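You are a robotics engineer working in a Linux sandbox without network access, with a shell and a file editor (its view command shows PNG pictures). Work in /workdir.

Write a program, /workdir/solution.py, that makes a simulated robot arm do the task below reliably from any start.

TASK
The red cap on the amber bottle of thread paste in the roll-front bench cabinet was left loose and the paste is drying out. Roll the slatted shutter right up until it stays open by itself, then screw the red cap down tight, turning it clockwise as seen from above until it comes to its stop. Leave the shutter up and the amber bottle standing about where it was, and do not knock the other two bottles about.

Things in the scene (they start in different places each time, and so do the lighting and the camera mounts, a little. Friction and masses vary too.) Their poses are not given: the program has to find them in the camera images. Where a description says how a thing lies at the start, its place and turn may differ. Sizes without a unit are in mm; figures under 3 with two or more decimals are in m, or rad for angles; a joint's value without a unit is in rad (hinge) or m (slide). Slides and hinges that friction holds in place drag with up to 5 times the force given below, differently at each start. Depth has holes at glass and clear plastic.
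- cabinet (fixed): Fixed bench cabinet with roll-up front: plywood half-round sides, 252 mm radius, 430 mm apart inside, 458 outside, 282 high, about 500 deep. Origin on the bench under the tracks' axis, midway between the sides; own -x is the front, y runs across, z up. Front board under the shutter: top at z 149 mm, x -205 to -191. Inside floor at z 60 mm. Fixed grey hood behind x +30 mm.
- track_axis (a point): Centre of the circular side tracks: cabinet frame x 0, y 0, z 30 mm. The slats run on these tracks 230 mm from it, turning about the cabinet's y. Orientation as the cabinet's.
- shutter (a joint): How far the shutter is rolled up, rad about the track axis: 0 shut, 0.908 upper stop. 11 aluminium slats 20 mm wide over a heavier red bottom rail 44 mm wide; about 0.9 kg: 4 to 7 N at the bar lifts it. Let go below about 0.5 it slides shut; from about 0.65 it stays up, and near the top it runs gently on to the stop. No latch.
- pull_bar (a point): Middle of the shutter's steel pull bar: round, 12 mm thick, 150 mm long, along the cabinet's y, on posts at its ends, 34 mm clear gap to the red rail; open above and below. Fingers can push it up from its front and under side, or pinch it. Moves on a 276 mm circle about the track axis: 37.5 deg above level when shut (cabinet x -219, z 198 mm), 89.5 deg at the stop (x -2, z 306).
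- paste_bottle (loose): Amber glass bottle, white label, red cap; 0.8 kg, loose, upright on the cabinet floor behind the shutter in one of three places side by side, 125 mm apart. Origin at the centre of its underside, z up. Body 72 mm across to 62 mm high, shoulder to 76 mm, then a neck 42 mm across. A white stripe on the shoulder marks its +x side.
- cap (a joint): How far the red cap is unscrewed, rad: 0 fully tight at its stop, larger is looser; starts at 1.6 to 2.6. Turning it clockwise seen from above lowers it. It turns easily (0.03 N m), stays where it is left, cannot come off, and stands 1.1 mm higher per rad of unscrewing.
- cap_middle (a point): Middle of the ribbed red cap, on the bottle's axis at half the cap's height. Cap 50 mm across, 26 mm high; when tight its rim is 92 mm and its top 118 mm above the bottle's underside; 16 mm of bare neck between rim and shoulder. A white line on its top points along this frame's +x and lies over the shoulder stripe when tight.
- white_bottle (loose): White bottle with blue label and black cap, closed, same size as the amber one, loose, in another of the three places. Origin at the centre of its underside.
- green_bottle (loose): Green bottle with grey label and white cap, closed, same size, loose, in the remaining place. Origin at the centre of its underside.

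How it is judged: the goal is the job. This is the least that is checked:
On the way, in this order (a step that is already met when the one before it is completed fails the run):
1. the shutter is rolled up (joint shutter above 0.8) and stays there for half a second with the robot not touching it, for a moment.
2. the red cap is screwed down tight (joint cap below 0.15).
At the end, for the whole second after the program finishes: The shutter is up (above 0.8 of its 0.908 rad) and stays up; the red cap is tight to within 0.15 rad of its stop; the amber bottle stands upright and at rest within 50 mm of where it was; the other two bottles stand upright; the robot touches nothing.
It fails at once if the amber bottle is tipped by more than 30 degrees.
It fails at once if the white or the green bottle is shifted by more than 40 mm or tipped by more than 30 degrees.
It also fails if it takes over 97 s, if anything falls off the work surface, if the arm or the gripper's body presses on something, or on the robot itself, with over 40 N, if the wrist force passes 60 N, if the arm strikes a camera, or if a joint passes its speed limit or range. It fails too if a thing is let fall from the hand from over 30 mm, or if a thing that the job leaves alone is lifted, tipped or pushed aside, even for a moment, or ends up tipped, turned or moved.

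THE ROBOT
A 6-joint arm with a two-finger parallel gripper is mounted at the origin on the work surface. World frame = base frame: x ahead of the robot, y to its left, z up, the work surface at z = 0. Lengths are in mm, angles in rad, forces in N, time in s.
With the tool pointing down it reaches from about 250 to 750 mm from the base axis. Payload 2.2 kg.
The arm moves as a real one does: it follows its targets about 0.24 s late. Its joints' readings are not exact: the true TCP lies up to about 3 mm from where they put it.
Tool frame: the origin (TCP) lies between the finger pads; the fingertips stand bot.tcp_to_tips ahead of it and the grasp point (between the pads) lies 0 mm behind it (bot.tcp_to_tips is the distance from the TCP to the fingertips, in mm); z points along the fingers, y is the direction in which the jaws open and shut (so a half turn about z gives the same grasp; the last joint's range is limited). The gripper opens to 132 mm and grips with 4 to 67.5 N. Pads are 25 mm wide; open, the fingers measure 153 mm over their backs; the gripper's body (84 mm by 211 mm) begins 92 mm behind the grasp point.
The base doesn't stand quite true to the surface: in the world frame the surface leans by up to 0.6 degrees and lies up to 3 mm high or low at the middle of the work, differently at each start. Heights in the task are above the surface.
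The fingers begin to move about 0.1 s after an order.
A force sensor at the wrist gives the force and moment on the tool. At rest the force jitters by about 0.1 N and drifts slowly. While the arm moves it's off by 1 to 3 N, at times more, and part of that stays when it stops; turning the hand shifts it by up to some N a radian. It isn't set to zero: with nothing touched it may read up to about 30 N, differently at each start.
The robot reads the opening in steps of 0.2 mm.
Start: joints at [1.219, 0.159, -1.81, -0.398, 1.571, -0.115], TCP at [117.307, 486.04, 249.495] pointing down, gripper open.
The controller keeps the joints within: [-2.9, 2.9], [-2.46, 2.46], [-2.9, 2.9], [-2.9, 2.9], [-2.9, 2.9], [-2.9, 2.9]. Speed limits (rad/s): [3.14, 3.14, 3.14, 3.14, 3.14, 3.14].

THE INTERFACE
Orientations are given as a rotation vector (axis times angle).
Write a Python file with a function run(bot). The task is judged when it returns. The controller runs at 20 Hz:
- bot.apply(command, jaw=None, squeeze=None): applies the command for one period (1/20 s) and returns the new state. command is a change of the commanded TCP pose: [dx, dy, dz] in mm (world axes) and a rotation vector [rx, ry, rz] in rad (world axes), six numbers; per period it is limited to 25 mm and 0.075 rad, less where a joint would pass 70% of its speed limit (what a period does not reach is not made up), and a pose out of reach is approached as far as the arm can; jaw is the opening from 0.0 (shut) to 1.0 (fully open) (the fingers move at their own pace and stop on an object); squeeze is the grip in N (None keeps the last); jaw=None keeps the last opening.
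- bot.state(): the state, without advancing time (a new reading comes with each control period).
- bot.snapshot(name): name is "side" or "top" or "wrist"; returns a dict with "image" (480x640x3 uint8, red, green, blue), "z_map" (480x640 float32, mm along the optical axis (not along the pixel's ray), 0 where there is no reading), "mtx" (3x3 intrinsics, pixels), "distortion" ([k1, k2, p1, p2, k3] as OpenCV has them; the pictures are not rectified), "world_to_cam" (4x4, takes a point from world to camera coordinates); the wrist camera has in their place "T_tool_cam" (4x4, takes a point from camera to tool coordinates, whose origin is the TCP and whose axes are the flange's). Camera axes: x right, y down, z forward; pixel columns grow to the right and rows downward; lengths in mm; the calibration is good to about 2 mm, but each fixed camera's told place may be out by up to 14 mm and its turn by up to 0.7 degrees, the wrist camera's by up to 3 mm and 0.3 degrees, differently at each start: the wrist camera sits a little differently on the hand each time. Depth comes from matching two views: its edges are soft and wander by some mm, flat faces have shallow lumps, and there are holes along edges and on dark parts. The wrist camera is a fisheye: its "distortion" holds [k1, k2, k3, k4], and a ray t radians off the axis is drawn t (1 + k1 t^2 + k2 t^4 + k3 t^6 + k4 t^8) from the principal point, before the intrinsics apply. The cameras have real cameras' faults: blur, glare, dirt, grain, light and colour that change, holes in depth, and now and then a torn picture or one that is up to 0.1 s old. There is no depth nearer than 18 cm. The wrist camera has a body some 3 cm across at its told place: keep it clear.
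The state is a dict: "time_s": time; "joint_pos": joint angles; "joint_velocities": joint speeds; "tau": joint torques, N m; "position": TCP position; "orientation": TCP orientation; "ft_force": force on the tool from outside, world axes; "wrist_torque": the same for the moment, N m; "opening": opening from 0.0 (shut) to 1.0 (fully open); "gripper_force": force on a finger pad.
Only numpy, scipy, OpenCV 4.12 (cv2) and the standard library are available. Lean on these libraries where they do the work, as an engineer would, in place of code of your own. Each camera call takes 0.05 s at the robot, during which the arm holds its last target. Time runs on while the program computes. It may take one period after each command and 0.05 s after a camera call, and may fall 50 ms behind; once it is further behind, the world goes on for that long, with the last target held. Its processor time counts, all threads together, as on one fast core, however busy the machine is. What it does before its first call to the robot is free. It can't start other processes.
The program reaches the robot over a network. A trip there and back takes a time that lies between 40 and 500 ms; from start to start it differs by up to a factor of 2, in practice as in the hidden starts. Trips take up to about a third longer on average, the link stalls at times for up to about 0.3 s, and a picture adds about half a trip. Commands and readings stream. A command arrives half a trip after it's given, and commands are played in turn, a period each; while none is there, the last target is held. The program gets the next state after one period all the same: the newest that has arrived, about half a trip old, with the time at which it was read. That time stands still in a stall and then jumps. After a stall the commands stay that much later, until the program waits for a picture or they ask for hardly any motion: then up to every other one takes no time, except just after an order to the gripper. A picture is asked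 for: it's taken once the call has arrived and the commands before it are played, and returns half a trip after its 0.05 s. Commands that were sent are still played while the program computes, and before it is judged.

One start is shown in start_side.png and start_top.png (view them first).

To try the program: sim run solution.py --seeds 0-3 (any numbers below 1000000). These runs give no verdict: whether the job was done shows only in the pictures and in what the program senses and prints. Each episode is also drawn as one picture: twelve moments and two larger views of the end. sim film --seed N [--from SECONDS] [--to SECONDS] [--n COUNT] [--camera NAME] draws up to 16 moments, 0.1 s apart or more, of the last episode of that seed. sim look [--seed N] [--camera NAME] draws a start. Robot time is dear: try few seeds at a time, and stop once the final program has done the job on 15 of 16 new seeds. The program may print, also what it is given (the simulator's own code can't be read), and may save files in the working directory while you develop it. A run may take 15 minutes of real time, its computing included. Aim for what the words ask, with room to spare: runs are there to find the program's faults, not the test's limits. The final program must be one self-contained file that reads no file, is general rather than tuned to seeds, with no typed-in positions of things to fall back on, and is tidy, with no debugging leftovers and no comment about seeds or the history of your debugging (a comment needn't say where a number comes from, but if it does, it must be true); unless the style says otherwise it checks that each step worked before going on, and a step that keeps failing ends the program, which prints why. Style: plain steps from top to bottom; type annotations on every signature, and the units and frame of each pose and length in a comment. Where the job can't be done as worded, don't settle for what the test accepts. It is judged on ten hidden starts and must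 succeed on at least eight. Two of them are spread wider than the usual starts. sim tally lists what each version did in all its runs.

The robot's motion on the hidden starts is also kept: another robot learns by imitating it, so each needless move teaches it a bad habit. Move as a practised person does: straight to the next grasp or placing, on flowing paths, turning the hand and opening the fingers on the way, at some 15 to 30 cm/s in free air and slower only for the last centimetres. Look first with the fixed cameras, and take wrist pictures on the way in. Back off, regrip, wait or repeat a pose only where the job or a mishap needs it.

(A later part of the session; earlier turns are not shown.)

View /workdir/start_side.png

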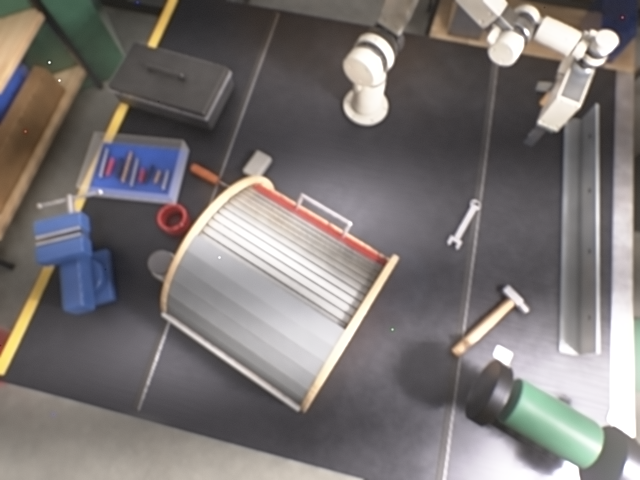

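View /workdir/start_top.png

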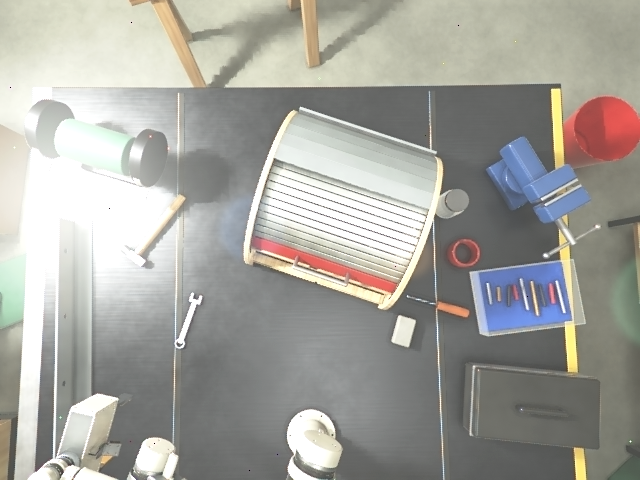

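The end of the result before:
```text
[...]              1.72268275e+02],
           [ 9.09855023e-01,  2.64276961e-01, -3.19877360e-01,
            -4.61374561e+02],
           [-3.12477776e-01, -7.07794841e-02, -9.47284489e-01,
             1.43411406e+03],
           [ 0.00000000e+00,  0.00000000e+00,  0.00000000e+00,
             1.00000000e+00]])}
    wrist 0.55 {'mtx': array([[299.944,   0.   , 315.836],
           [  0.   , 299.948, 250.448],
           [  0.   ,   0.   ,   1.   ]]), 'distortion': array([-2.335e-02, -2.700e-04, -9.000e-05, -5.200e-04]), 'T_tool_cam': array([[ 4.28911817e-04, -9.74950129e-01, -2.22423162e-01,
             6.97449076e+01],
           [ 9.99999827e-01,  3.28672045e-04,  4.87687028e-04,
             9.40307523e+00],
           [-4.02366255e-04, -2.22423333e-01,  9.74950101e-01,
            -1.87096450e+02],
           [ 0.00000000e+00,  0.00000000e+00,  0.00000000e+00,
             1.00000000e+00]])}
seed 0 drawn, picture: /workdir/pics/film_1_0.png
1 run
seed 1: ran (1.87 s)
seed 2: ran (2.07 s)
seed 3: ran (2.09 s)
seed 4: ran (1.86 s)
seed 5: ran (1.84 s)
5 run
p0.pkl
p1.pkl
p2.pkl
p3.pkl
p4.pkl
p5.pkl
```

```bash
cd /workdir; cat > an1.py <<'E'
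import pickle,numpy as np,cv2
from scipy.spatial.transform import Rotation as R
from scipy.optimize import least_squares
np.set_printoptions(precision=3,suppress=True,linewidth=170)
d=pickle.load(open('data/p0.pkl','rb'))
for c,s in d['log'][::3]: print(round(s['time_s'],3),c,s['position'],s['joint_pos'],round(s['opening'],3),s['ft_force'])
rows=[]
for n in ('top','side','wrist2'):
    z=d[n]['z_map']; lo,hi=(850,1500) if n!='wrist2' else (150,700)
    zz=cv2.applyColorMap(np.clip((z-lo)/(hi-lo)*255,0,255).astype('u1'),cv2.COLORMAP_TURBO); zz[z==0]=0
    rows.append(np.vstack([d[n]['image'][...,::-1],zz]))
cv2.imwrite('m.png',np.hstack(rows))
E
python3 an1.py
```

View /workdir/m.png

View /workdir/pics/film_1_0.png

```text
0.6 [0, 0, 8, 0, 0, 0] [117.144 485.597 248.596] [ 1.219  0.159 -1.811 -0.397  1.571 -0.115] 1.001 [  8.949  17.502 -29.449]
0.717 [0, 0, 8, 0, 0, 0] [117.145 485.594 248.595] [ 1.219  0.159 -1.811 -0.397  1.571 -0.115] 1.001 [  8.959  17.71  -29.53 ]
0.892 [0, 0, 8, 0, 0, 0] [116.837 484.757 256.973] [ 1.219  0.15  -1.79  -0.363  1.571 -0.115] 0.751 [  8.587  16.991 -30.964]
1.05 [0, 0, 8, 0, 0, 0] [117.237 485.854 276.103] [ 1.219  0.134 -1.742 -0.303  1.571 -0.115] 0.416 [  8.888  17.759 -29.662]
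1.2 [0, 0, 8, 0, 0, 0] [117.344 486.144 297.621] [ 1.219  0.119 -1.683 -0.23   1.571 -0.115] 0.095 [  9.67   18.404 -30.079]
1.35 [0, 0, 8, 0, 0, 0] [117.421 486.365 320.99 ] [ 1.219  0.107 -1.616 -0.152  1.571 -0.115] 0.004 [  8.482  18.401 -30.867]
1.5 [0, 0, 8, 0, 0, 0] [117.453 486.454 344.848] [ 1.219  0.1   -1.542 -0.071  1.571 -0.115] 0.004 [  9.256  18.468 -29.699]
1.65 [0, 0, 0, 0, 0, 0] [117.472 486.491 368.877] [ 1.219  0.098 -1.462  0.011  1.571 -0.115] 0.004 [  9.218  18.388 -28.95 ]
1.8 [0, 0, 0, 0, 0, 0] [117.439 486.413 393.556] [ 1.219  0.098 -1.381  0.088  1.571 -0.115] 0.004 [  8.331  18.09  -28.926]
1.95 [0, 0, 0, 0, 0, 0] [117.199 485.752 406.702] [ 1.219  0.098 -1.337  0.128  1.571 -0.115] 0.004 [  9.597  17.687 -29.327]
2.1 [0, 0, 0, 0, 0, 0] [116.997 485.213 410.134] [ 1.219  0.099 -1.323  0.143  1.571 -0.115] 0.004 [  8.752  17.559 -29.29 ]
2.242 [0, 0, 0, 0, 0, 0] [117.119 485.527 409.718] [ 1.219  0.103 -1.318  0.148  1.571 -0.115] 0.004 [  8.851  17.619 -29.673]
2.4 [8, -12, 0, 0, 0, -0.04] [117.231 485.83  409.491] [ 1.219  0.105 -1.316  0.15   1.571 -0.115] 0.004 [  8.799  17.772 -29.783]
2.55 [8, -12, 0, 0, 0, -0.04] [117.969 485.623 409.481] [ 1.218  0.105 -1.316  0.15   1.571 -0.113] 0.027 [  7.913  19.283 -29.475]
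2.7 [8, -12, 0, 0, 0, -0.04] [130.26  467.849 407.97 ] [ 1.181  0.07  -1.357  0.15   1.571 -0.089] 0.304 [  8.786  19.141 -30.714]
2.85 [8, -12, 0, 0, 0, -0.04] [150.934 437.413 408.577] [ 1.115  0.008 -1.42   0.15   1.571 -0.056] 0.624 [ 10.545  16.507 -28.639]
3.0 [8, -12, 0, 0, 0, -0.04] [174.688 403.899 409.534] [ 1.032 -0.056 -1.48   0.15   1.571 -0.025] 0.936 [  9.969  15.082 -28.773]
3.142 [8, -12, 0, 0, 0, -0.04] [197.793 370.991 410.214] [ 0.945 -0.111 -1.528  0.153  1.571 -0.001] 0.997 [ 11.78   16.79  -29.236]
3.292 [8, -12, 0, 0, 0, -0.04] [221.978 335.146 410.272] [ 0.843 -0.161 -1.569  0.162  1.571  0.017] 0.999 [ 13.096  15.678 -29.811]
3.45 [8, -12, 0, 0, 0, -0.04] [247.515 297.242 410.325] [ 0.728 -0.202 -1.601  0.171  1.571  0.028] 1.001 [ 12.827  15.168 -28.25 ]
3.6 [0, 0, 0, 0, 0, 0] [271.668 261.331 410.357] [ 0.614 -0.228 -1.62   0.178  1.571  0.033] 1.001 [ 13.086  14.769 -30.958]
3.742 [0, 0, 0, 0, 0, 0] [294.367 227.519 410.375] [ 0.504 -0.242 -1.63   0.181  1.571  0.036] 1.001 [ 14.842  12.33  -29.691]
3.9 [0, 0, 0, 0, 0, 0] [311.116 200.928 410.264] [ 0.419 -0.246 -1.633  0.183  1.571  0.038] 1.001 [ 15.653  11.724 -30.421]
4.05 [0, 0, 0, 0, 0, 0] [315.947 191.215 409.87 ] [ 0.389 -0.249 -1.636  0.183  1.571  0.039] 1.001 [ 15.246  12.512 -29.428]
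4.192 [0, 0, 0, 0, 0, 0] [316.906 187.983 409.689] [ 0.38  -0.251 -1.638  0.184  1.571  0.04 ] 1.001 [ 15.171  12.408 -29.472]
4.342 [0, 0, 0, 0, -0.04, 0] [317.167 186.795 409.645] [ 0.376 -0.252 -1.639  0.184  1.571  0.04 ] 1.001 [ 14.933  12.653 -29.738]
4.5 [0, 0, 0, 0, -0.04, 0] [317.087 186.315 409.462] [ 0.375 -0.253 -1.64   0.184  1.571  0.041] 1.001 [ 15.624  13.041 -29.173]
4.642 [0, 0, 0, 0, -0.04, 0] [318.007 183.817 408.297] [ 0.378 -0.275 -1.676  0.14   1.556  0.05 ] 1.001 [ 16.162  12.539 -29.313]
4.8 [0, 0, 0, 0, -0.04, 0] [318.613 183.006 407.878] [ 0.403 -0.332 -1.769  0.019  1.516  0.073] 1.001 [ 14.913  12.368 -28.784]
4.942 [0, 0, 0, 0, -0.04, 0] [318.864 182.98  407.694] [ 0.436 -0.39  -1.87  -0.116  1.467  0.098] 1.001 [ 15.538  12.787 -27.092]
5.1 [0, 0, 0, 0.04, 0, 0] [319.254 183.102 407.565] [ 0.48  -0.45  -1.989 -0.283  1.402  0.125] 1.001 [ 13.98   12.799 -27.405]
5.25 [0, 0, 0, 0.04, 0, 0] [319.553 183.513 407.417] [ 0.527 -0.494 -2.102 -0.451  1.332  0.148] 1.001 [ 14.269  11.712 -25.476]
5.4 [0, 0, 0, 0.04, 0, 0] [317.888 185.298 406.505] [ 0.536 -0.53  -2.195 -0.593  1.328  0.154] 1.001 [ 13.364  13.625 -26.39 ]
5.55 [0, 0, 0, 0.04, 0, 0] [316.574 186.596 406.542] [ 0.484 -0.565 -2.26  -0.695  1.413  0.147] 1.001 [ 14.094  12.5   -23.94 ]
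5.7 [0, 0, 0, 0, 0, -0.06] [316.334 186.563 406.257] [ 0.397 -0.598 -2.316 -0.774  1.541  0.132] 1.001 [ 14.243  11.307 -23.992]
5.85 [0, 0, 0, 0, 0, -0.06] [317.214 184.062 406.572] [ 0.337 -0.619 -2.362 -0.84   1.617  0.166] 1.001 [ 15.101   8.345 -24.605]
6.0 [0, 0, 0, 0, 0, -0.06] [317.672 180.982 408.841] [ 0.385 -0.616 -2.376 -0.881  1.536  0.322] 1.001 [ 15.005  10.035 -23.047]
6.15 [0, 0, 0, 0, 0, -0.06] [316.817 180.124 405.325] [ 0.491 -0.59  -2.37  -0.877  1.38   0.538] 1.001 [ 13.79    8.847 -23.844]
6.3 [0, 0, 0, 0, 0, -0.06] [316.758 180.129 404.808] [ 0.599 -0.555 -2.329 -0.806  1.217  0.777] 1.001 [ 13.13    6.635 -24.   ]
6.45 [0, 0, 0, 0, 0, 0] [316.745 180.39  404.808] [ 0.686 -0.513 -2.262 -0.677  1.078  1.027] 1.001 [ 13.413   6.71  -24.423]
6.6 [0, 0, 0, 0, 0, 0] [316.98  181.602 406.373] [ 0.743 -0.474 -2.19  -0.541  0.988  1.232] 1.001 [ 12.904   5.666 -24.234]
6.75 [0, 0, 0, 0, 0, 0] [316.815 181.88  407.287] [ 0.766 -0.456 -2.159 -0.48   0.95   1.322] 1.001 [ 12.857   5.347 -24.092]
6.9 [0, 0, 0, 0, 0, 0] [316.952 182.606 408.255] [ 0.774 -0.449 -2.146 -0.459  0.937  1.353] 1.001 [ 12.432   5.127 -23.478]
7.042 [0, 0, 0, 0, 0, 0] [317.198 184.275 408.98 ] [ 0.78  -0.444 -2.14  -0.452  0.933  1.363] 1.001 [ 12.677   5.012 -24.048]
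```

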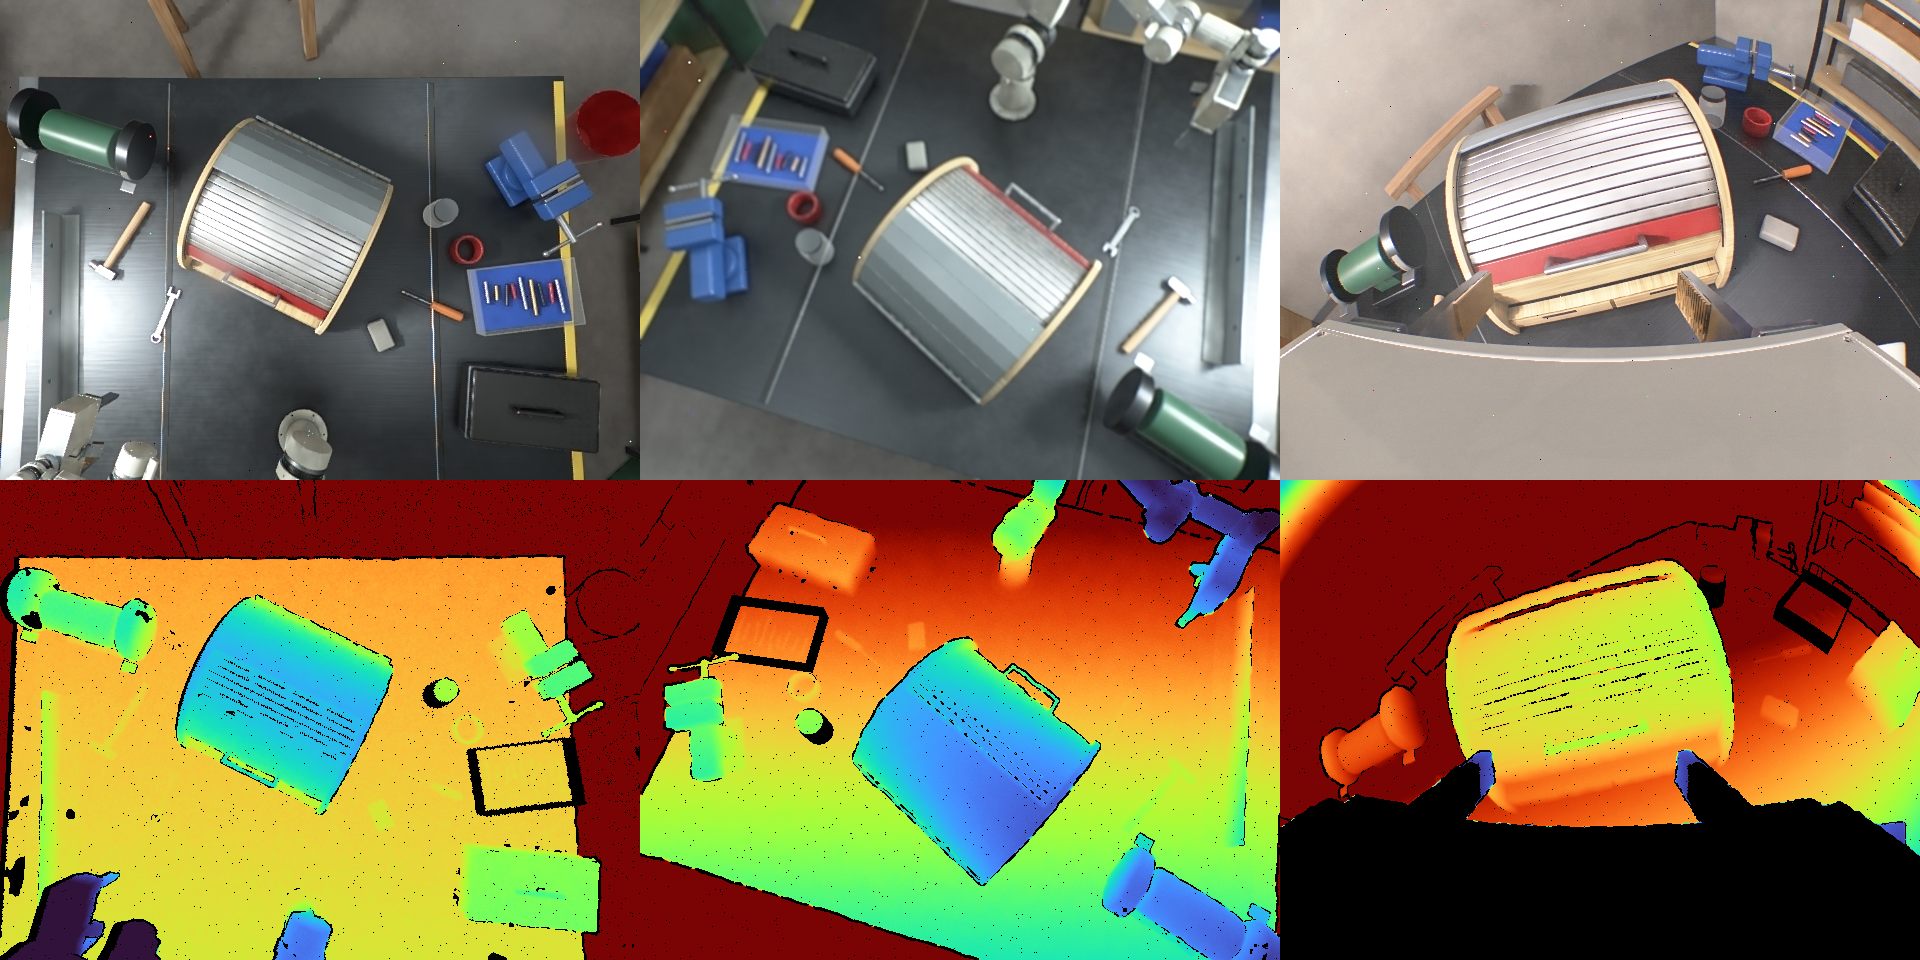

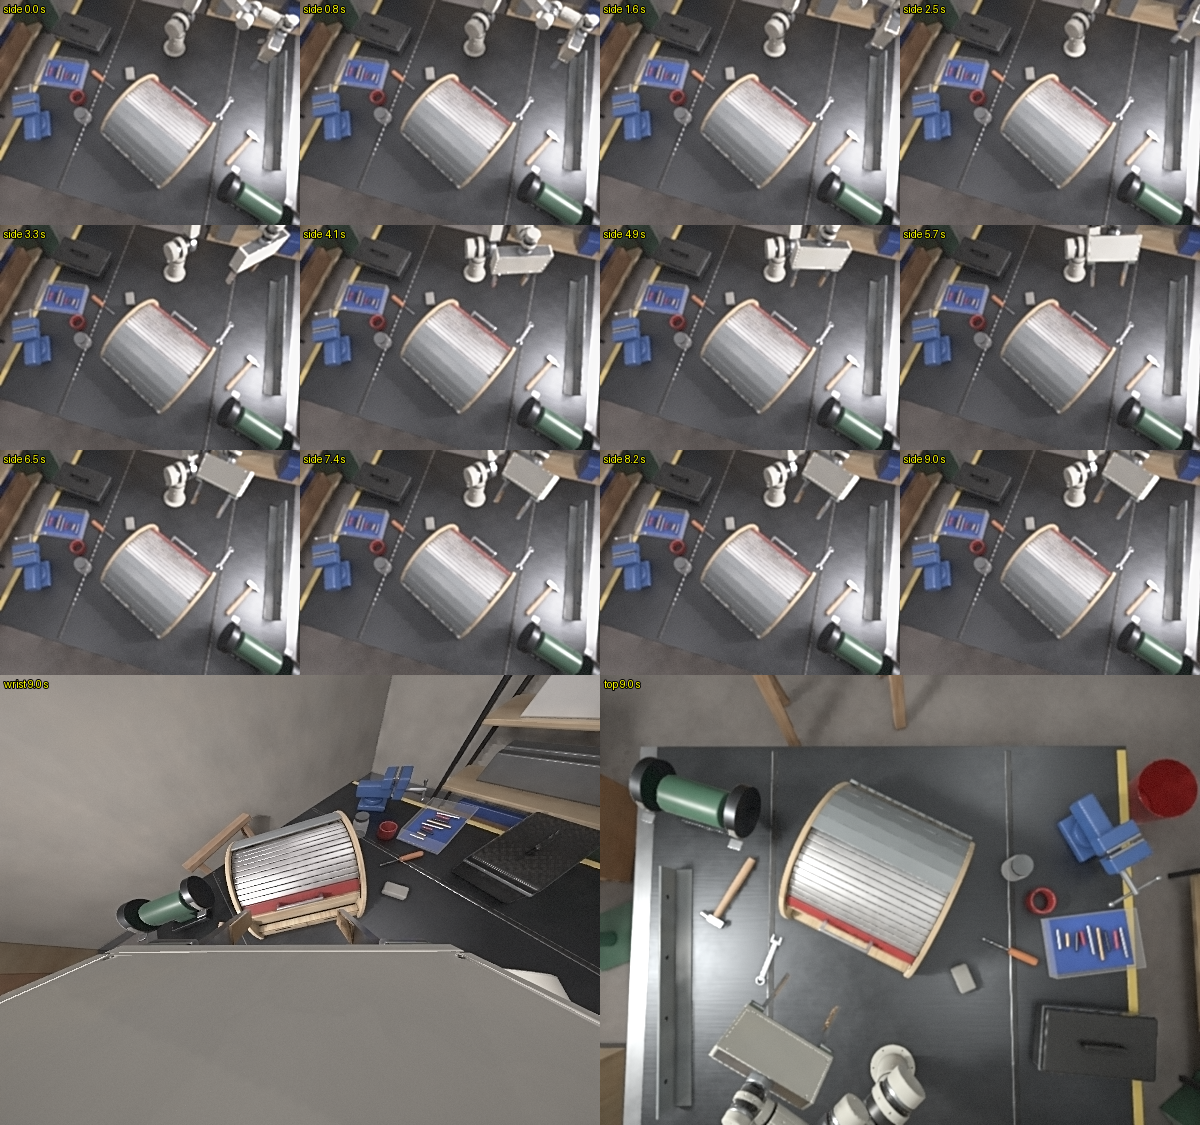

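```bash
cd /workdir; cat > kin.py <<'E'
import pickle,numpy as np
from scipy.spatial.transform import Rotation as R
from scipy.optimize import least_squares
np.set_printoptions(precision=3,suppress=True,linewidth=170)
d=pickle.load(open('data/p0.pkl','rb'))
Q=np.array([s['joint_pos'] for c,s in d['log']]);P=np.array([s['position'] for c,s in d['log']]);O=R.from_rotvec([s['orientation'] for c,s in d['log']])
# product of exponentials
def fk(x,q):
    T=np.eye(4)
    for i in range(6):
        w=x[6*i:6*i+3];w=w/np.linalg.norm(w);p=x[6*i+3:6*i+6]*100
        M=np.eye(4);M[:3,:3]=R.from_rotvec(w*q[i]).as_matrix();M[:3,3]=p-M[:3,:3]@p;T=T@M
    M=np.eye(4);M[:3,:3]=R.from_rotvec(x[36:39]).as_matrix();M[:3,3]=x[39:42]*100
    return T@M
import itertools
ax=[np.array(a) for a in([1,0,0],[-1,0,0],[0,1,0],[0,-1,0],[0,0,1],[0,0,-1])]
best=[]
idx=[0,60,100,130]
for c in itertools.product(range(6),repeat=5):
    W=[ax[4]]+[ax[i] for i in c]
    if abs(W[1][2]) or abs(W[2]@W[1])!=1 or abs(W[3]@W[1])!=1: continue
    r=R.identity(len(Q))
    for i in range(6): r=r*R.from_rotvec(np.outer(Q[:,i],W[i]))
    M=r.inv()*O
    best.append(((M*M[0].inv()).magnitude().max(),W,M[0].as_matrix()))
best.sort(key=lambda b:b[0])
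for b in best[:3]:print(b)
W=best[0][1]
A=[]
for q in Q:
    r=R.identity();row=[np.eye(3)]
    for i in range(6): r=r*R.from_rotvec(q[i]*W[i]);row.append(r.as_matrix())
    A.append(np.hstack(row))
A=np.vstack(A);x=np.linalg.lstsq(A,P.ravel(),rcond=1e-6)[0];print(x.reshape(-1,3),np.abs(A@x-P.ravel()).max())
E
python3 kin.py
cat > an2.py <<'E'
import pickle,numpy as np,cv2
from scipy.spatial.transform import Rotation as R
from scipy.optimize import least_squares
from scipy import ndimage
np.set_printoptions(precision=3,suppress=True,linewidth=170)
uv=np.stack(np.meshgrid(np.arange(640.),np.arange(480.)),-1).reshape(-1,1,2)
def cloud(s,st=None):
    if 'T_tool_cam' in s:
        n=cv2.fisheye.undistortPoints(uv,s['mtx'],s['distortion']);T=np.eye(4);T[:3,:3]=R.from_rotvec(st['orientation']).as_matrix();T[:3,3]=st['position'];T=T@s['T_tool_cam']
    else: n=cv2.undistortPoints(uv,s['mtx'],s['distortion']);T=np.linalg.inv(s['world_to_cam'])
    z=s['z_map'].reshape(-1,1);p=np.c_[n[:,0]*z,z]@T[:3,:3].T+T[:3,3];p[z[:,0]<=0]=np.nan
    return p.reshape(480,640,3)
def loc(x,p): return (p-x[:3])@R.from_euler('z',x[3]).as_matrix()
def fit(P):
    m=(P[...,2]>130)&(P[...,2]<310)&(P[...,0]>200)&(P[...,0]<1100)&(abs(P[...,1])<500)
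    l,n=ndimage.label(m);m=l==np.argmax(np.bincount(l.ravel())[1:])+1
    p=P[m];c=p.mean(0)
    best=None
    for y in(-.5,0,.5):
        f=lambda x:(lambda q:np.r_[np.hypot(q[:,0],q[:,2]-30)-np.where(q[:,0]<30,234,246),x[1]-c[1]])(loc(x,p[::5]))
        r=least_squares(f,[c[0],c[1],0,y],loss='soft_l1',f_scale=2)
        if best is None or r.cost<best.cost:best=r
    x=best.x;q=loc(x,p);a,b=np.percentile(q[:,1],[1,99]);x[:3]+=R.from_euler('z',x[3]).apply([0,(a+b)/2,0]);return x
def plot(q,col,ij,S=2):
    im=np.full((350*S,640*S//1,3),60,'u1')
    u=((q[:,ij[0]]+320)*S).astype(int);v=((330-q[:,ij[1]])*S).astype(int);k=(u>=0)&(u<im.shape[1])&(v>=0)&(v<im.shape[0])
    im[v[k],u[k]]=col[k][:,::-1];return im
if __name__=='__main__':
  for k in range(6):
    d=pickle.load(open(f'data/p{k}.pkl','rb'))
    for n in ['top','side']+['wrist2']*(k==0):
        P=cloud(d[n],d.get('s2'));x=fit(P);q=loc(x,P.reshape(-1,3));m=(abs(q[:,1])<200)&(abs(q[:,0])<300)&(q[:,2]>100);r=np.hypot(q[m,0],q[m,2]-30);a=np.degrees(np.arctan2(q[m,2]-30,-q[m,0]))
        print(k,n,x,np.array([np.median(r[(a>t)&(a<t+10)]) if ((a>t)&(a<t+10)).any() else 0 for t in range(30,170,10)]).round(1))
        if k==0 and n!='side':
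            m=abs(q[:,1])<60;m2=(abs(q[:,1])>218)&(abs(q[:,1])<226);c=d[n]['image'].reshape(-1,3)
            cv2.imwrite(f'm_{n}.png',np.vstack([plot(q[m|m2],c[m|m2],(0,2)),plot(q[np.isfinite(q[:,0])],c[np.isfinite(q[:,0])],(1,2))]))
  cv2.imwrite('m.png',np.hstack([cv2.imread('m_top.png'),cv2.imread('m_wrist2.png')]))
E
python3 an2.py
```

View /workdir/m.png

```text
(np.float64(1.7244233337941968e-15), [array([0, 0, 1]), array([0, 1, 0]), array([ 0, -1,  0]), array([0, 1, 0]), array([0, 0, 1]), array([ 0, -1,  0])], array([[ 0., -1.,  0.],
       [ 0., -0., -1.],
       [ 1.,  0.,  0.]]))
(np.float64(0.8204533529632362), [array([0, 0, 1]), array([0, 1, 0]), array([0, 1, 0]), array([ 0, -1,  0]), array([ 0, -1,  0]), array([0, 0, 1])], array([[-0.952,  0.006, -0.307],
       [ 0.006, -0.999, -0.035],
       [-0.307, -0.035,  0.951]]))
(np.float64(0.8216762160963164), [array([0, 0, 1]), array([0, 1, 0]), array([0, 1, 0]), array([ 0, -1,  0]), array([1, 0, 0]), array([-1,  0,  0])], array([[ 0.307,  0.035, -0.951],
       [-0.952,  0.006, -0.307],
       [-0.006,  0.999,  0.035]]))
[[  -0.       0.     123.585]
 [   0.      14.29   123.585]
 [  -0.      14.29   370.9  ]
 [   0.      14.29   293.28 ]
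 [  -0.      14.29    83.845]
 [  -0.    -125.19    83.845]
 [  -0.    -125.19    -0.   ]] 9.094947017729282e-13
0 top [645.915  42.724   8.324  -0.468] [238.1 235.2 233.4 232.7 232.5 231.8 232.9 247.6 246.6 246.3 246.1 246.  249.4 258.8]
0 side [629.255  44.627   1.521  -0.461] [239.  235.7 234.7 233.8 232.4 231.2 232.3 247.4 246.8 246.4 246.4 245.9 245.6 244.7]
0 wrist2 [629.911  48.896  -1.138  -0.441] [235.7 233.6 233.2 233.3 233.5 233.8 234.2 250.3 250.3 249.2 222.1 230.  243.7   0. ]
1 top [610.008 179.719  -1.626   0.107] [237.4 234.7 233.9 232.6 231.8 231.3 232.4 247.5 247.  247.  246.4 246.7 251.  260.4]
1 side [619.741 158.36   -2.401   0.103] [239.3 235.1 234.2 233.8 232.9 231.7 232.6 247.2 246.9 246.6 245.6 245.7 245.6 242.2]
2 top [671.395 -38.122   7.453  -0.171] [237.8 235.  233.3 232.8 232.1 231.7 233.7 247.  246.7 246.2 246.  245.9 250.9 260. ]
2 side [676.314 -28.349   0.56   -0.173] [238.5 235.2 233.8 233.  232.6 230.7 234.4 247.2 246.9 246.4 245.9 246.  246.4 242.2]
3 top [ 669.631 -115.789    8.666   -0.581] [238.3 235.1 233.2 232.7 232.6 231.3 233.5 247.1 246.9 246.4 246.3 246.  251.8 261.5]
3 side [ 677.244 -105.747   -7.719   -0.582] [239.  235.7 234.5 233.8 232.  229.5 232.9 247.4 246.9 246.8 246.  245.9 246.5 254.3]
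4 top [679.912  60.651  -7.503  -0.499] [237.  234.6 233.5 232.9 232.5 231.5 233.5 247.6 247.1 246.4 246.2 245.7 249.9 259.7]
4 side [682.522  55.766  -0.681  -0.484] [238.5 235.2 234.  233.4 232.9 231.3 232.3 247.6 246.7 246.2 245.8 246.  246.1 244. ]
5 top [585.406 157.072  -0.971  -0.236] [237.4 234.6 233.4 232.7 232.6 231.8 233.2 247.5 246.9 246.5 246.4 246.  249.  258.6]
5 side [584.323 157.077   5.609  -0.229] [239.7 235.5 234.2 233.1 232.5 231.2 233.3 247.3 246.7 246.5 245.6 245.7 245.8 243.5]
```

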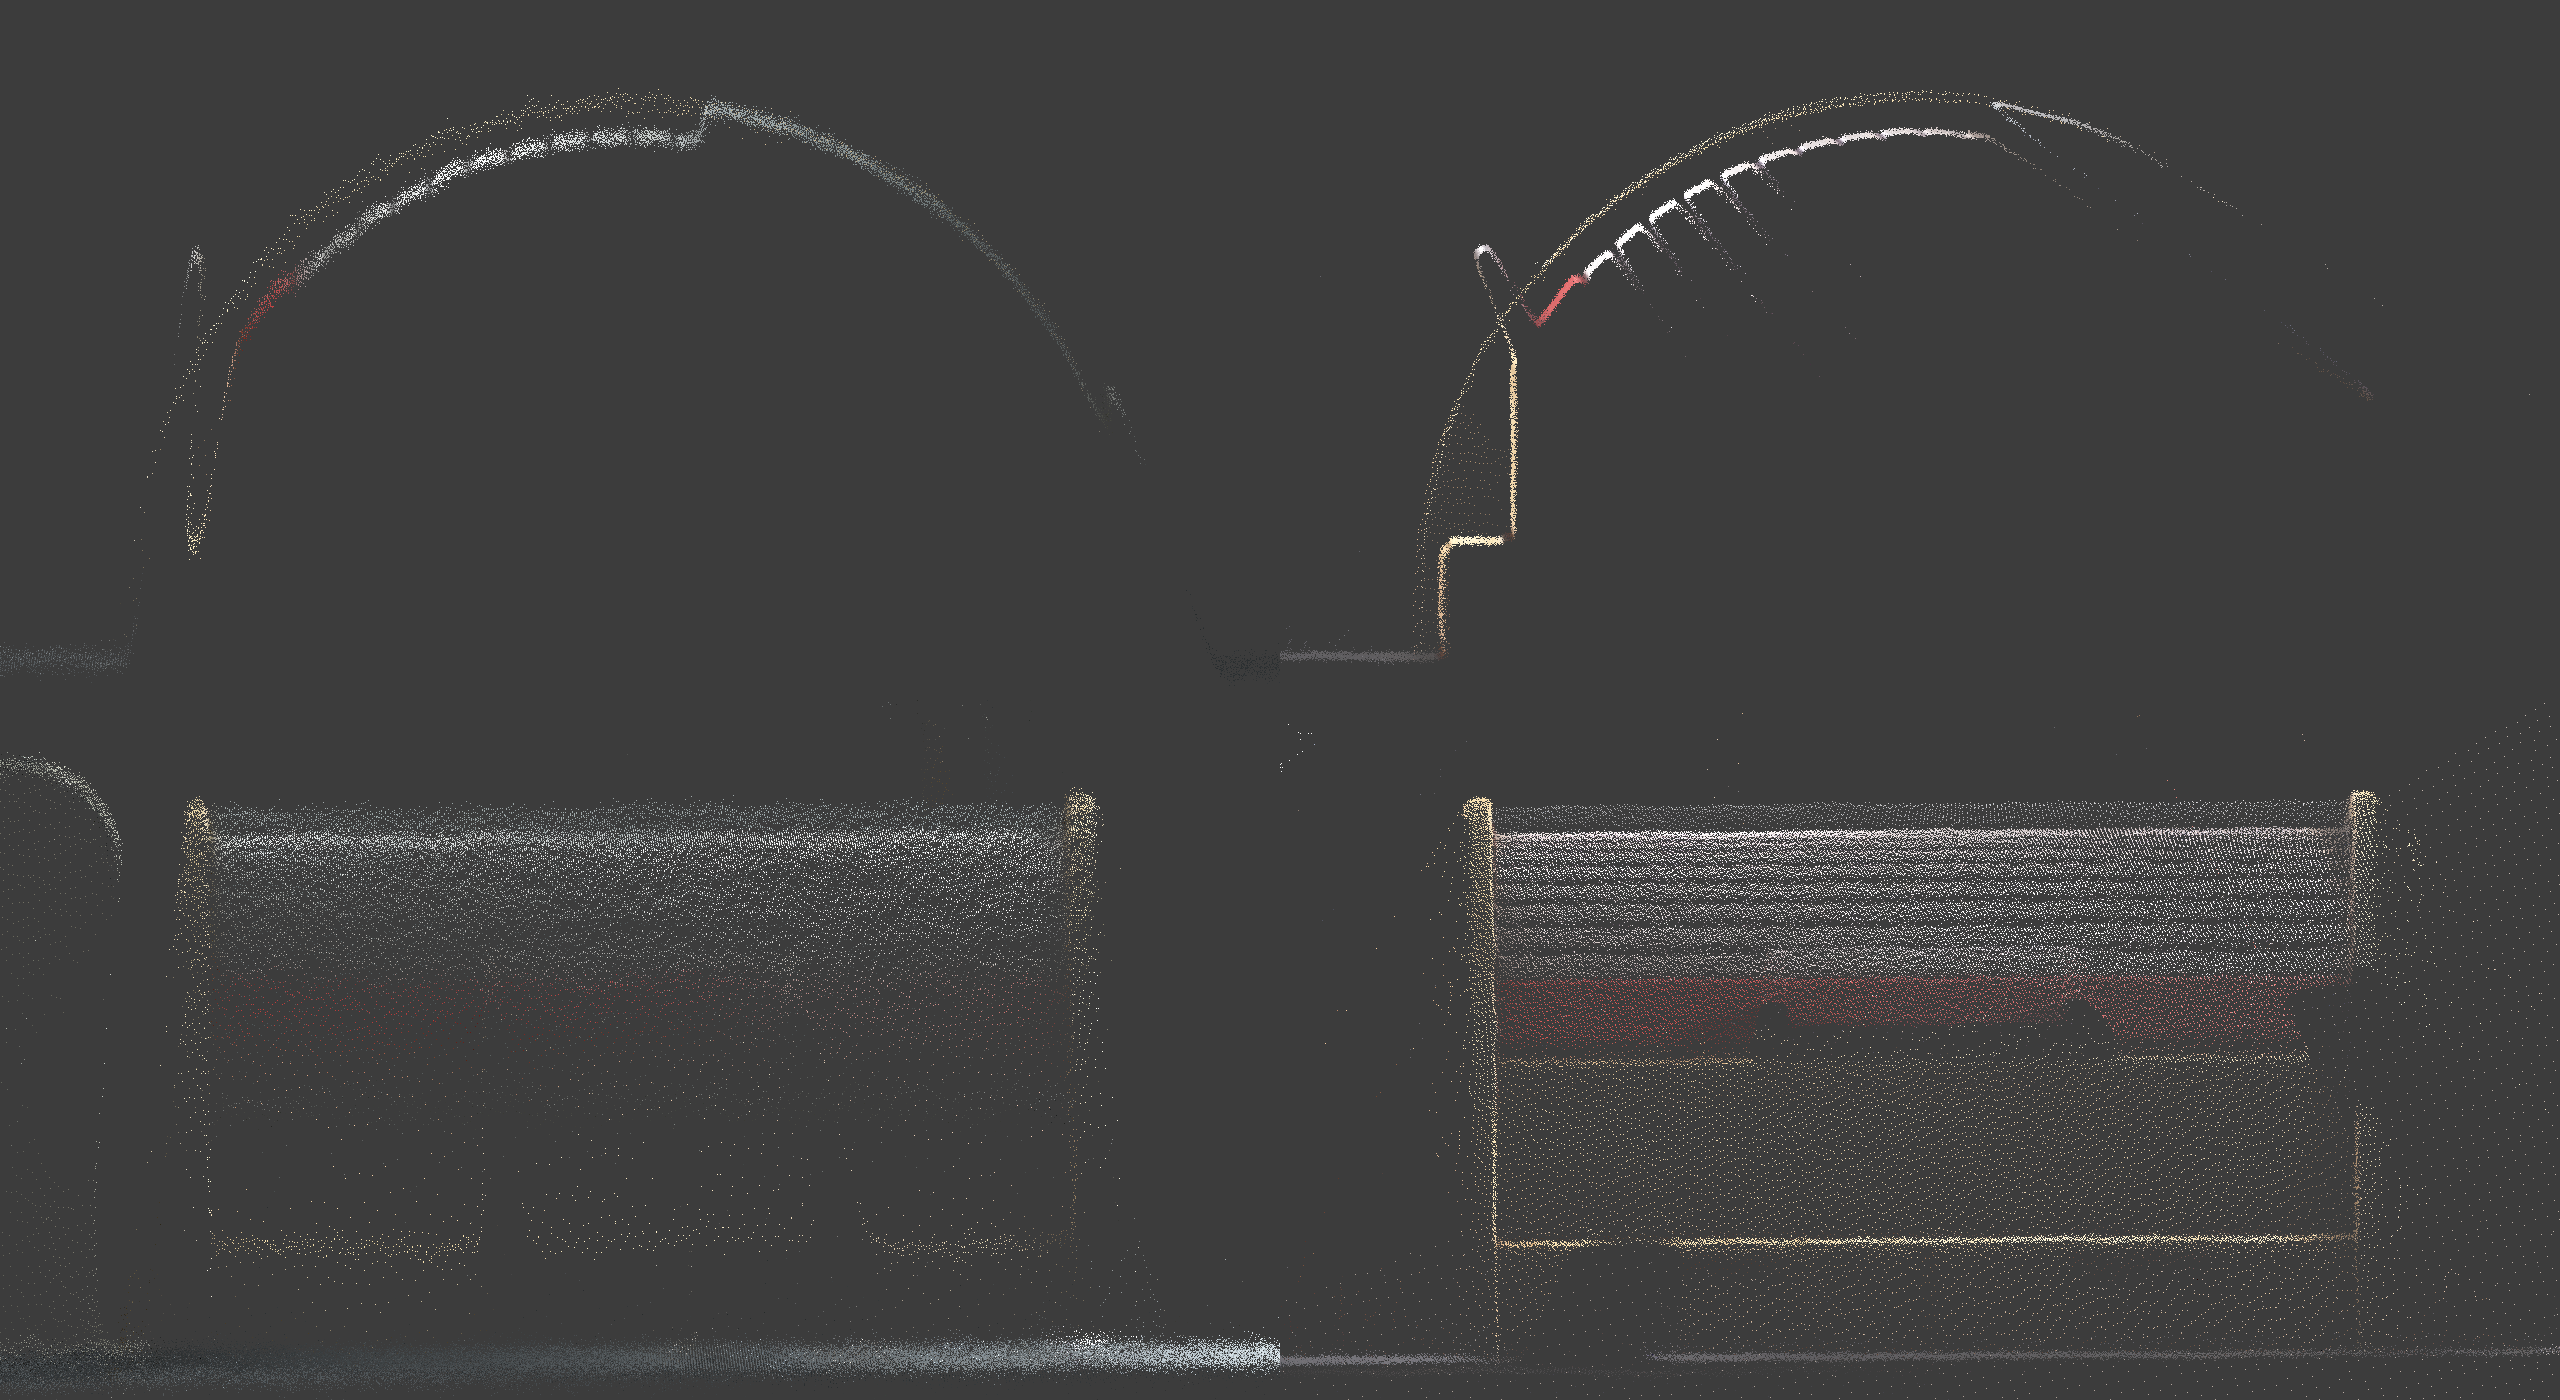

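```bash
cd /workdir; cat > solution.py <<'E'
"""Roll up the shutter of the bench cabinet, then screw the red cap of the amber bottle tight.

Lengths are in mm, angles in rad, forces in N, moments in N m, times in s.
Frames: world (robot base); cabinet (origin on the bench under the track axis, -x to the front,
z up); tool (origin at the TCP, z along the fingers, y along the jaws' travel).
"""
from typing import Any, Callable, NamedTuple, Optional

import cv2
import numpy as np
from scipy import ndimage
from scipy.optimize import least_squares
from scipy.spatial.transform import Rotation, Slerp

# Cabinet (mm and rad, cabinet frame; radii and elevations are about the track axis).
AXIS_Z = 30.0
SLAT_RADIUS = 233.5
HOOD_RADIUS, HOOD_X = 250.0, 30.0
SIDE_RADIUS, SIDE_INNER_Y, SIDE_OUTER_Y = 252.0, 215.0, 229.0
BAR_CIRCLE, BAR_RADIUS, BAR_HALF_LENGTH = 276.0, 6.0, 75.0
BAR_SHUT_ELEVATION = np.radians(37.5)
SHUTTER_STOP = 0.908

# Gripper (mm, tool frame).
FULL_OPENING = 132.0
PAD_HALF_WIDTH = 12.5

# Motion.
PERIOD = 0.05
FAST, SLOW = 280.0, 70.0  # mm/s
TURN_RATE = 1.3  # rad/s
RAMP_TIME = 0.4  # s from rest to FAST

UP = np.array([0.0, 0.0, 1.0])


class StepFailed(Exception):
    """A step did not work; the message says why."""


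class Pose(NamedTuple):
    """A frame in the world: origin (mm, world) and orientation (frame to world)."""
    pos: np.ndarray
    rot: Rotation

    def to_world(self, points: Any) -> np.ndarray:
        return np.asarray(points, float) @ self.rot.as_matrix().T + self.pos

    def to_local(self, points: Any) -> np.ndarray:
        return (np.asarray(points, float) - self.pos) @ self.rot.as_matrix()


class Waypoint(NamedTuple):
    """A TCP pose (world) and the speed (mm/s) allowed there."""
    pose: Pose
    speed: float


def upright_frame(x_y_z_yaw: np.ndarray) -> Pose:
    """The frame at x, y, z (mm, world), turned by yaw (rad) about the vertical."""
    return Pose(np.array(x_y_z_yaw[:3]), Rotation.from_rotvec(UP * x_y_z_yaw[3]))


def hand_pose(cabinet: Pose, tcp: Any, yaw: float = 0.0, lean: float = 0.0) -> Pose:
    """World pose of a hand pointing down, with its TCP at tcp (mm, cabinet frame).

    At yaw 0 the jaws travel along the cabinet's y; lean (rad) swings the fingers to the rear.
    """
    return Pose(cabinet.to_world(tcp), cabinet.rot * Rotation.from_euler("ZYX", [yaw, -lean, np.pi]))


def curve(start: Pose, via: list[np.ndarray], end: Pose, speed: float, end_speed: float) -> list[Waypoint]:
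    """A Bezier path over the control points via (mm, world), at end_speed for its last 20 mm."""
    share = np.linspace(0.0, 1.0, 80)
    points = np.array([start.pos, *via, end.pos])[:, None, :].repeat(len(share), axis=1)
    while len(points) > 1:
        points = points[:-1] + share[:, None] * (points[1:] - points[:-1])
    rots = Slerp([0.0, 1.0], Rotation.concatenate([start.rot, end.rot]))(share * share * (3 - 2 * share))
    return [Waypoint(Pose(p, rots[i]), speed if np.linalg.norm(p - end.pos) > 20.0 else end_speed)
            for i, p in enumerate(points[0])]


def time_path(path: list[Waypoint]) -> list[Pose]:
    """One pose per control period along the path, from rest to rest, within the speed limits."""
    points = np.array([w.pose.pos for w in path])
    rots = Rotation.concatenate([w.pose.rot for w in path])
    # Length of each leg, with turns counted so that FAST corresponds to TURN_RATE.
    shift = np.linalg.norm(np.diff(points, axis=0), axis=1)
    turn = (rots[1:] * rots[:-1].inv()).magnitude() * FAST / TURN_RATE
    legs = np.maximum(np.maximum(shift, turn), 1e-6)
    along = np.r_[0.0, np.cumsum(legs)]
    limit = np.array([w.speed for w in path])
    limit[[0, -1]] = 0.0
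    speed = np.sqrt(np.min(limit ** 2 + 2 * FAST / RAMP_TIME * np.abs(along[:, None] - along), axis=1))
    times = np.r_[0.0, np.cumsum(2 * legs / (speed[1:] + speed[:-1]))]
    ticks = np.linspace(0.0, times[-1], int(times[-1] / PERIOD) + 2)[1:]
    positions = np.column_stack([np.interp(ticks, times, axis) for axis in points.T])
    return [Pose(p, r) for p, r in zip(positions, Slerp(times, rots)(ticks))]


class Arm:
    """The robot, with a record of the commanded TCP pose (world)."""

    def __init__(self, bot: Any) -> None:
        self.bot = bot
        self.state = bot.state()
        self.target = self.measured()

    def measured(self) -> Pose:
        return Pose(np.array(self.state["position"]), Rotation.from_rotvec(self.state["orientation"]))

    def step(self, pose: Pose, gap: Optional[float] = None, squeeze: Optional[float] = None) -> None:
        """Command a TCP pose (world), a jaw gap (mm) and a grip (N) for one period."""
        command = np.r_[pose.pos - self.target.pos, (pose.rot * self.target.rot.inv()).as_rotvec()]
        self.state = self.bot.apply(command, jaw=None if gap is None else gap / FULL_OPENING, squeeze=squeeze)
        self.target = pose

    def follow(self, path: list[Waypoint], gap: Optional[float] = None, max_force: float = 35.0) -> None:
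        """Run along the path, moving the jaws to gap (mm) on the way; stop if the hand meets max_force (N)."""
        rest_force = np.array(self.state["ft_force"])
        for pose in time_path(path):
            self.step(pose, gap)
            gap = None
            if np.linalg.norm(self.state["ft_force"] - rest_force) > max_force:
                raise StepFailed("the hand ran into something")

    def hold(self, seconds: float) -> None:
        for _ in range(round(seconds / PERIOD)):
            self.step(self.target)


class View(NamedTuple):
    """A picture, and the pose of its camera (world)."""
    shot: dict
    camera: Pose

    def rays(self, pixels: np.ndarray) -> np.ndarray:
        """Rays (camera frame, z = 1) through pixels given as (column, row)."""
        undistort = cv2.fisheye.undistortPoints if "T_tool_cam" in self.shot else cv2.undistortPoints
        flat = undistort(pixels.astype(float).reshape(-1, 1, 2), self.shot["mtx"], self.shot["distortion"])
        return np.c_[flat[:, 0], np.ones(len(flat))]

    def cloud(self, stride: int) -> np.ndarray:
        """Points (mm, world) of every stride-th pixel, as an image; NaN where there is no depth."""
        depth = self.shot["z_map"][::stride, ::stride]
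        pixels = np.indices(depth.shape)[::-1].reshape(2, -1).T * stride
        points = self.rays(pixels) * np.where(depth > 0, depth, np.nan).reshape(-1, 1)
        return self.camera.to_world(points).reshape(*depth.shape, 3)


def look(arm: Arm, name: str) -> View:
    """Take a picture; for the wrist camera, once the arm has caught up with its target."""
    if name == "wrist":
        arm.hold(0.35)
    shot = arm.bot.snapshot(name)
    arm.state = arm.bot.state()
    if name == "wrist":
        hand, mount = arm.measured(), shot["T_tool_cam"]
        return View(shot, Pose(hand.to_world(mount[:3, 3]), hand.rot * Rotation.from_matrix(mount[:3, :3])))
    place = np.linalg.inv(shot["world_to_cam"])
    return View(shot, Pose(place[:3, 3], Rotation.from_matrix(place[:3, :3])))


def bar_centre(shutter: float) -> np.ndarray:
    """Middle of the pull bar (mm, cabinet frame) with the shutter rolled up by this angle (rad)."""
    elevation = BAR_SHUT_ELEVATION + shutter
    return np.array([-BAR_CIRCLE * np.cos(elevation), 0.0, AXIS_Z + BAR_CIRCLE * np.sin(elevation)])


def distance_to_cabinet(points: np.ndarray) -> np.ndarray:
    """Signed distance (mm) of points (mm, cabinet frame) from the shut cabinet's upper surfaces."""
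    x, y, z = points.T
    radius, bar = np.hypot(x, z - AXIS_Z), bar_centre(0.0)
    to_shell = np.maximum(radius - np.where(x < HOOD_X, SLAT_RADIUS, HOOD_RADIUS), np.abs(y) - SIDE_OUTER_Y)
    to_side = np.max([radius - SIDE_RADIUS, SIDE_INNER_Y - np.abs(y), np.abs(y) - SIDE_OUTER_Y], axis=0)
    to_bar = np.maximum(np.hypot(x - bar[0], z - bar[2]) - BAR_RADIUS, np.abs(y) - BAR_HALF_LENGTH)
    return np.min([to_shell, to_side, to_bar], axis=0)


def fit_cabinet(points: np.ndarray, guess: Pose) -> Optional[Pose]:
    """The cabinet's pose (world) that fits points on it (mm, world); None if they do not fit."""
    def misfit(pose: np.ndarray) -> np.ndarray:
        return distance_to_cabinet(upright_frame(pose).to_local(points))

    if len(points) < 300:
        return None
    pose = np.r_[guess.pos, guess.rot.as_rotvec()[2]]
    for scale in (8.0, 2.0):
        pose = least_squares(misfit, pose, loss="cauchy", f_scale=scale, x_scale=[1, 1, 1, 0.005],
                             ftol=1e-4, max_nfev=15).x
        across = upright_frame(pose).to_local(points)[:, 1]
        if scale > 2.0:
            pose[:3] = upright_frame(pose).to_world([0.0, np.percentile(across, [1, 99]).mean(), 0.0])
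    return upright_frame(pose) if np.mean(np.abs(misfit(pose)) < 6.0) > 0.7 else None


def find_cabinet(view: View) -> Optional[Pose]:
    """The cabinet's pose (world) from a fixed camera: it is the largest thing of its height."""
    cloud = view.cloud(4)
    labels, count = ndimage.label((cloud[..., 2] > 190.0) & (cloud[..., 2] < 320.0))
    if count == 0:
        return None
    points = cloud[labels == 1 + np.argmax(np.bincount(labels.ravel())[1:])]
    middle = points[:, :2].mean(axis=0)
    # The roof is curved along the cabinet's x only, and its front faces the robot.
    x, y = (points[:, :2] - middle).T
    bend = np.linalg.lstsq(np.c_[x * x, 2 * x * y, y * y, x, y, np.ones_like(x)], points[:, 2], rcond=None)[0]
    rear = np.linalg.eigh([bend[:2], bend[1:3]])[1][:, 0]
    rear *= np.sign(rear @ middle)
    return fit_cabinet(points, upright_frame(np.r_[middle, 0.0, np.arctan2(rear[1], rear[0])]))


def refine_cabinet(view: View, rough: Pose) -> Optional[Pose]:
    """The cabinet's pose (world) from a wrist picture of its shut front."""
    points = view.cloud(5).reshape(-1, 3)
    local = rough.to_local(points)
    return fit_cabinet(points[(np.abs(distance_to_cabinet(local)) < 35.0) & (local[:, 2] > 170.0)], rough)


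def see(arm: Arm, cameras: list[str], find: Callable[[View], Any], what: str) -> Any:
    """Try the cameras in turn until find makes sense of a picture."""
    for name in cameras:
        found = find(look(arm, name))
        if found is not None:
            return found
    raise StepFailed(f"could not see {what}")


PUSH_LEAN = 0.26
PUSH_GAP = 60.0


def pushing_pose(cabinet: Pose, shutter: float, back: float = 0.0) -> Pose:
    """Hand pose (world) with the fingers' edges back (mm) in front of the bar at this shutter angle (rad)."""
    along = np.array([np.sin(PUSH_LEAN), 0.0, -np.cos(PUSH_LEAN)])
    forward = np.array([np.cos(PUSH_LEAN), 0.0, np.sin(PUSH_LEAN)])
    depth = np.interp(shutter, [0.0, SHUTTER_STOP], [12.0, 5.0])
    tcp = bar_centre(shutter) + depth * along - (BAR_RADIUS + PAD_HALF_WIDTH + back) * forward
    return hand_pose(cabinet, tcp, lean=PUSH_LEAN)


def roll_up_shutter(arm: Arm, cabinet: Pose) -> None:
    touch = pushing_pose(cabinet, 0.0)
    front = pushing_pose(cabinet, 0.0, back=35.0).pos
    path = curve(arm.target, [front, front - 10.0 * UP], touch, 200.0, SLOW)
    path += [Waypoint(pushing_pose(cabinet, angle), SLOW if angle < 0.03 or angle > 0.8 else 170.0)
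             for angle in np.linspace(0.0, 0.88, 60)]
    arm.follow(path)


def run(bot: Any) -> None:
    arm = Arm(bot)
    rough = see(arm, ["top", "side", "top"], find_cabinet, "the cabinet")
    arm.follow(curve(arm.target, [], hand_pose(rough, [-275.0, 0.0, 265.0], lean=PUSH_LEAN), FAST, FAST), PUSH_GAP)
    cabinet = see(arm, ["wrist"] * 3, lambda view: refine_cabinet(view, rough), "the shutter")
    print(rough.pos, rough.rot.as_rotvec(), cabinet.pos, cabinet.rot.as_rotvec())
    bot.note = cabinet
    roll_up_shutter(arm, cabinet)
    arm.follow(curve(arm.target, [], hand_pose(cabinet, [-190.0, 0.0, 290.0]), FAST, FAST), 90.0)
    look(arm, "wrist"); look(arm, "top"); look(arm, "side")
E
cat > dev.py <<'E'
import sys,os,pickle,time,traceback
sys.path.insert(0,'/workdir')
import numpy as np
np.set_printoptions(precision=3,suppress=True,linewidth=170)
import solution as S
class Log:
    def __init__(s,b): s.b=b;s.log=[];s.shots=[];s.tcp_to_tips=b.tcp_to_tips;s.note=None
    def state(s): return s.b.state()
    def apply(s,c,jaw=None,squeeze=None):
        r=s.b.apply(c,jaw=jaw,squeeze=squeeze);s.log.append((np.array(c),jaw,squeeze,r));return r
    def snapshot(s,n):
        r=s.b.snapshot(n);s.shots.append((n,r,s.b.state(),len(s.log)));return r
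def run(bot):
    b=Log(bot);b.s0=bot.state()
    try: S.run(b)
    except Exception: traceback.print_exc(file=sys.stdout)
    k=len([f for f in os.listdir('/workdir/data') if f[0]=='r'])
    print('log',k)
    pickle.dump(dict(log=b.log,shots=b.shots,s0=b.s0,note=b.note),open(f'/workdir/data/r{k}.pkl','wb'))
E
cat > t1.py <<'E'
import pickle,time,numpy as np,solution as S
from scipy.spatial.transform import Rotation as R
np.set_printoptions(precision=3,suppress=True,linewidth=170)
def view(s,st=None):
    if 'T_tool_cam' in s:
        h=S.Pose(st['position'],R.from_rotvec(st['orientation']));m=s['T_tool_cam'];return S.View(s,S.Pose(h.to_world(m[:3,3]),h.rot*R.from_matrix(m[:3,:3])))
    p=np.linalg.inv(s['world_to_cam']);return S.View(s,S.Pose(p[:3,3],R.from_matrix(p[:3,:3])))
if __name__=='__main__':
  for k in range(6):
    d=pickle.load(open(f'data/p{k}.pkl','rb'))
    for n in('top','side'):
        t=time.time();c=S.find_cabinet(view(d[n]));print(k,n,c and (c.pos,c.rot.as_rotvec()[2]),time.time()-t)
        if k==0:
            t=time.time();c=S.refine_cabinet(view(d['wrist2'],d['s2']),c);print(k,'w',c and (c.pos,c.rot.as_rotvec()[2]),time.time()-t)
E
python3 t1.py
```

```text
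0 top (array([642.408,  43.291,   6.2  ]), np.float64(-0.4669030449294776)) 0.011750459671020508
0 w (array([630.682,  49.95 ,  -0.891]), np.float64(-0.4384865477379173)) 0.006676673889160156
0 side (array([625.177,  44.543,  -0.278]), np.float64(-0.4583686034927549)) 0.009613513946533203
0 w (array([630.373,  50.148,  -0.967]), np.float64(-0.4386861045939727)) 0.006978034973144531
1 top (array([607.119, 178.805,  -3.758]), np.float64(0.10423268936949161)) 0.006970882415771484
1 side (array([615.718, 157.872,  -4.223]), np.float64(0.10364121816743038)) 0.008096456527709961
2 top (array([667.904, -37.651,   5.268]), np.float64(-0.1725073303433805)) 0.009211540222167969
2 side (array([672.944, -28.181,  -1.55 ]), np.float64(-0.17239526778227654)) 0.008750200271606445
3 top (array([ 665.705, -115.641,    6.433]), np.float64(-0.5829950985396304)) 0.010633707046508789
3 side (array([ 671.605, -107.09 ,   -9.458]), np.float64(-0.5869101360865524)) 0.010565757751464844
4 top (array([677.011,  61.985,  -9.594]), np.float64(-0.49812094154426584)) 0.007259845733642578
4 side (array([678.536,  56.489,  -2.616]), np.float64(-0.4848019494276719)) 0.008826494216918945
5 top (array([582.006, 156.373,  -3.163]), np.float64(-0.2362996565808388)) 0.009600639343261719
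5 side (array([579.777, 154.911,   3.63 ]), np.float64(-0.22864531739108976)) 0.012128114700317383
```

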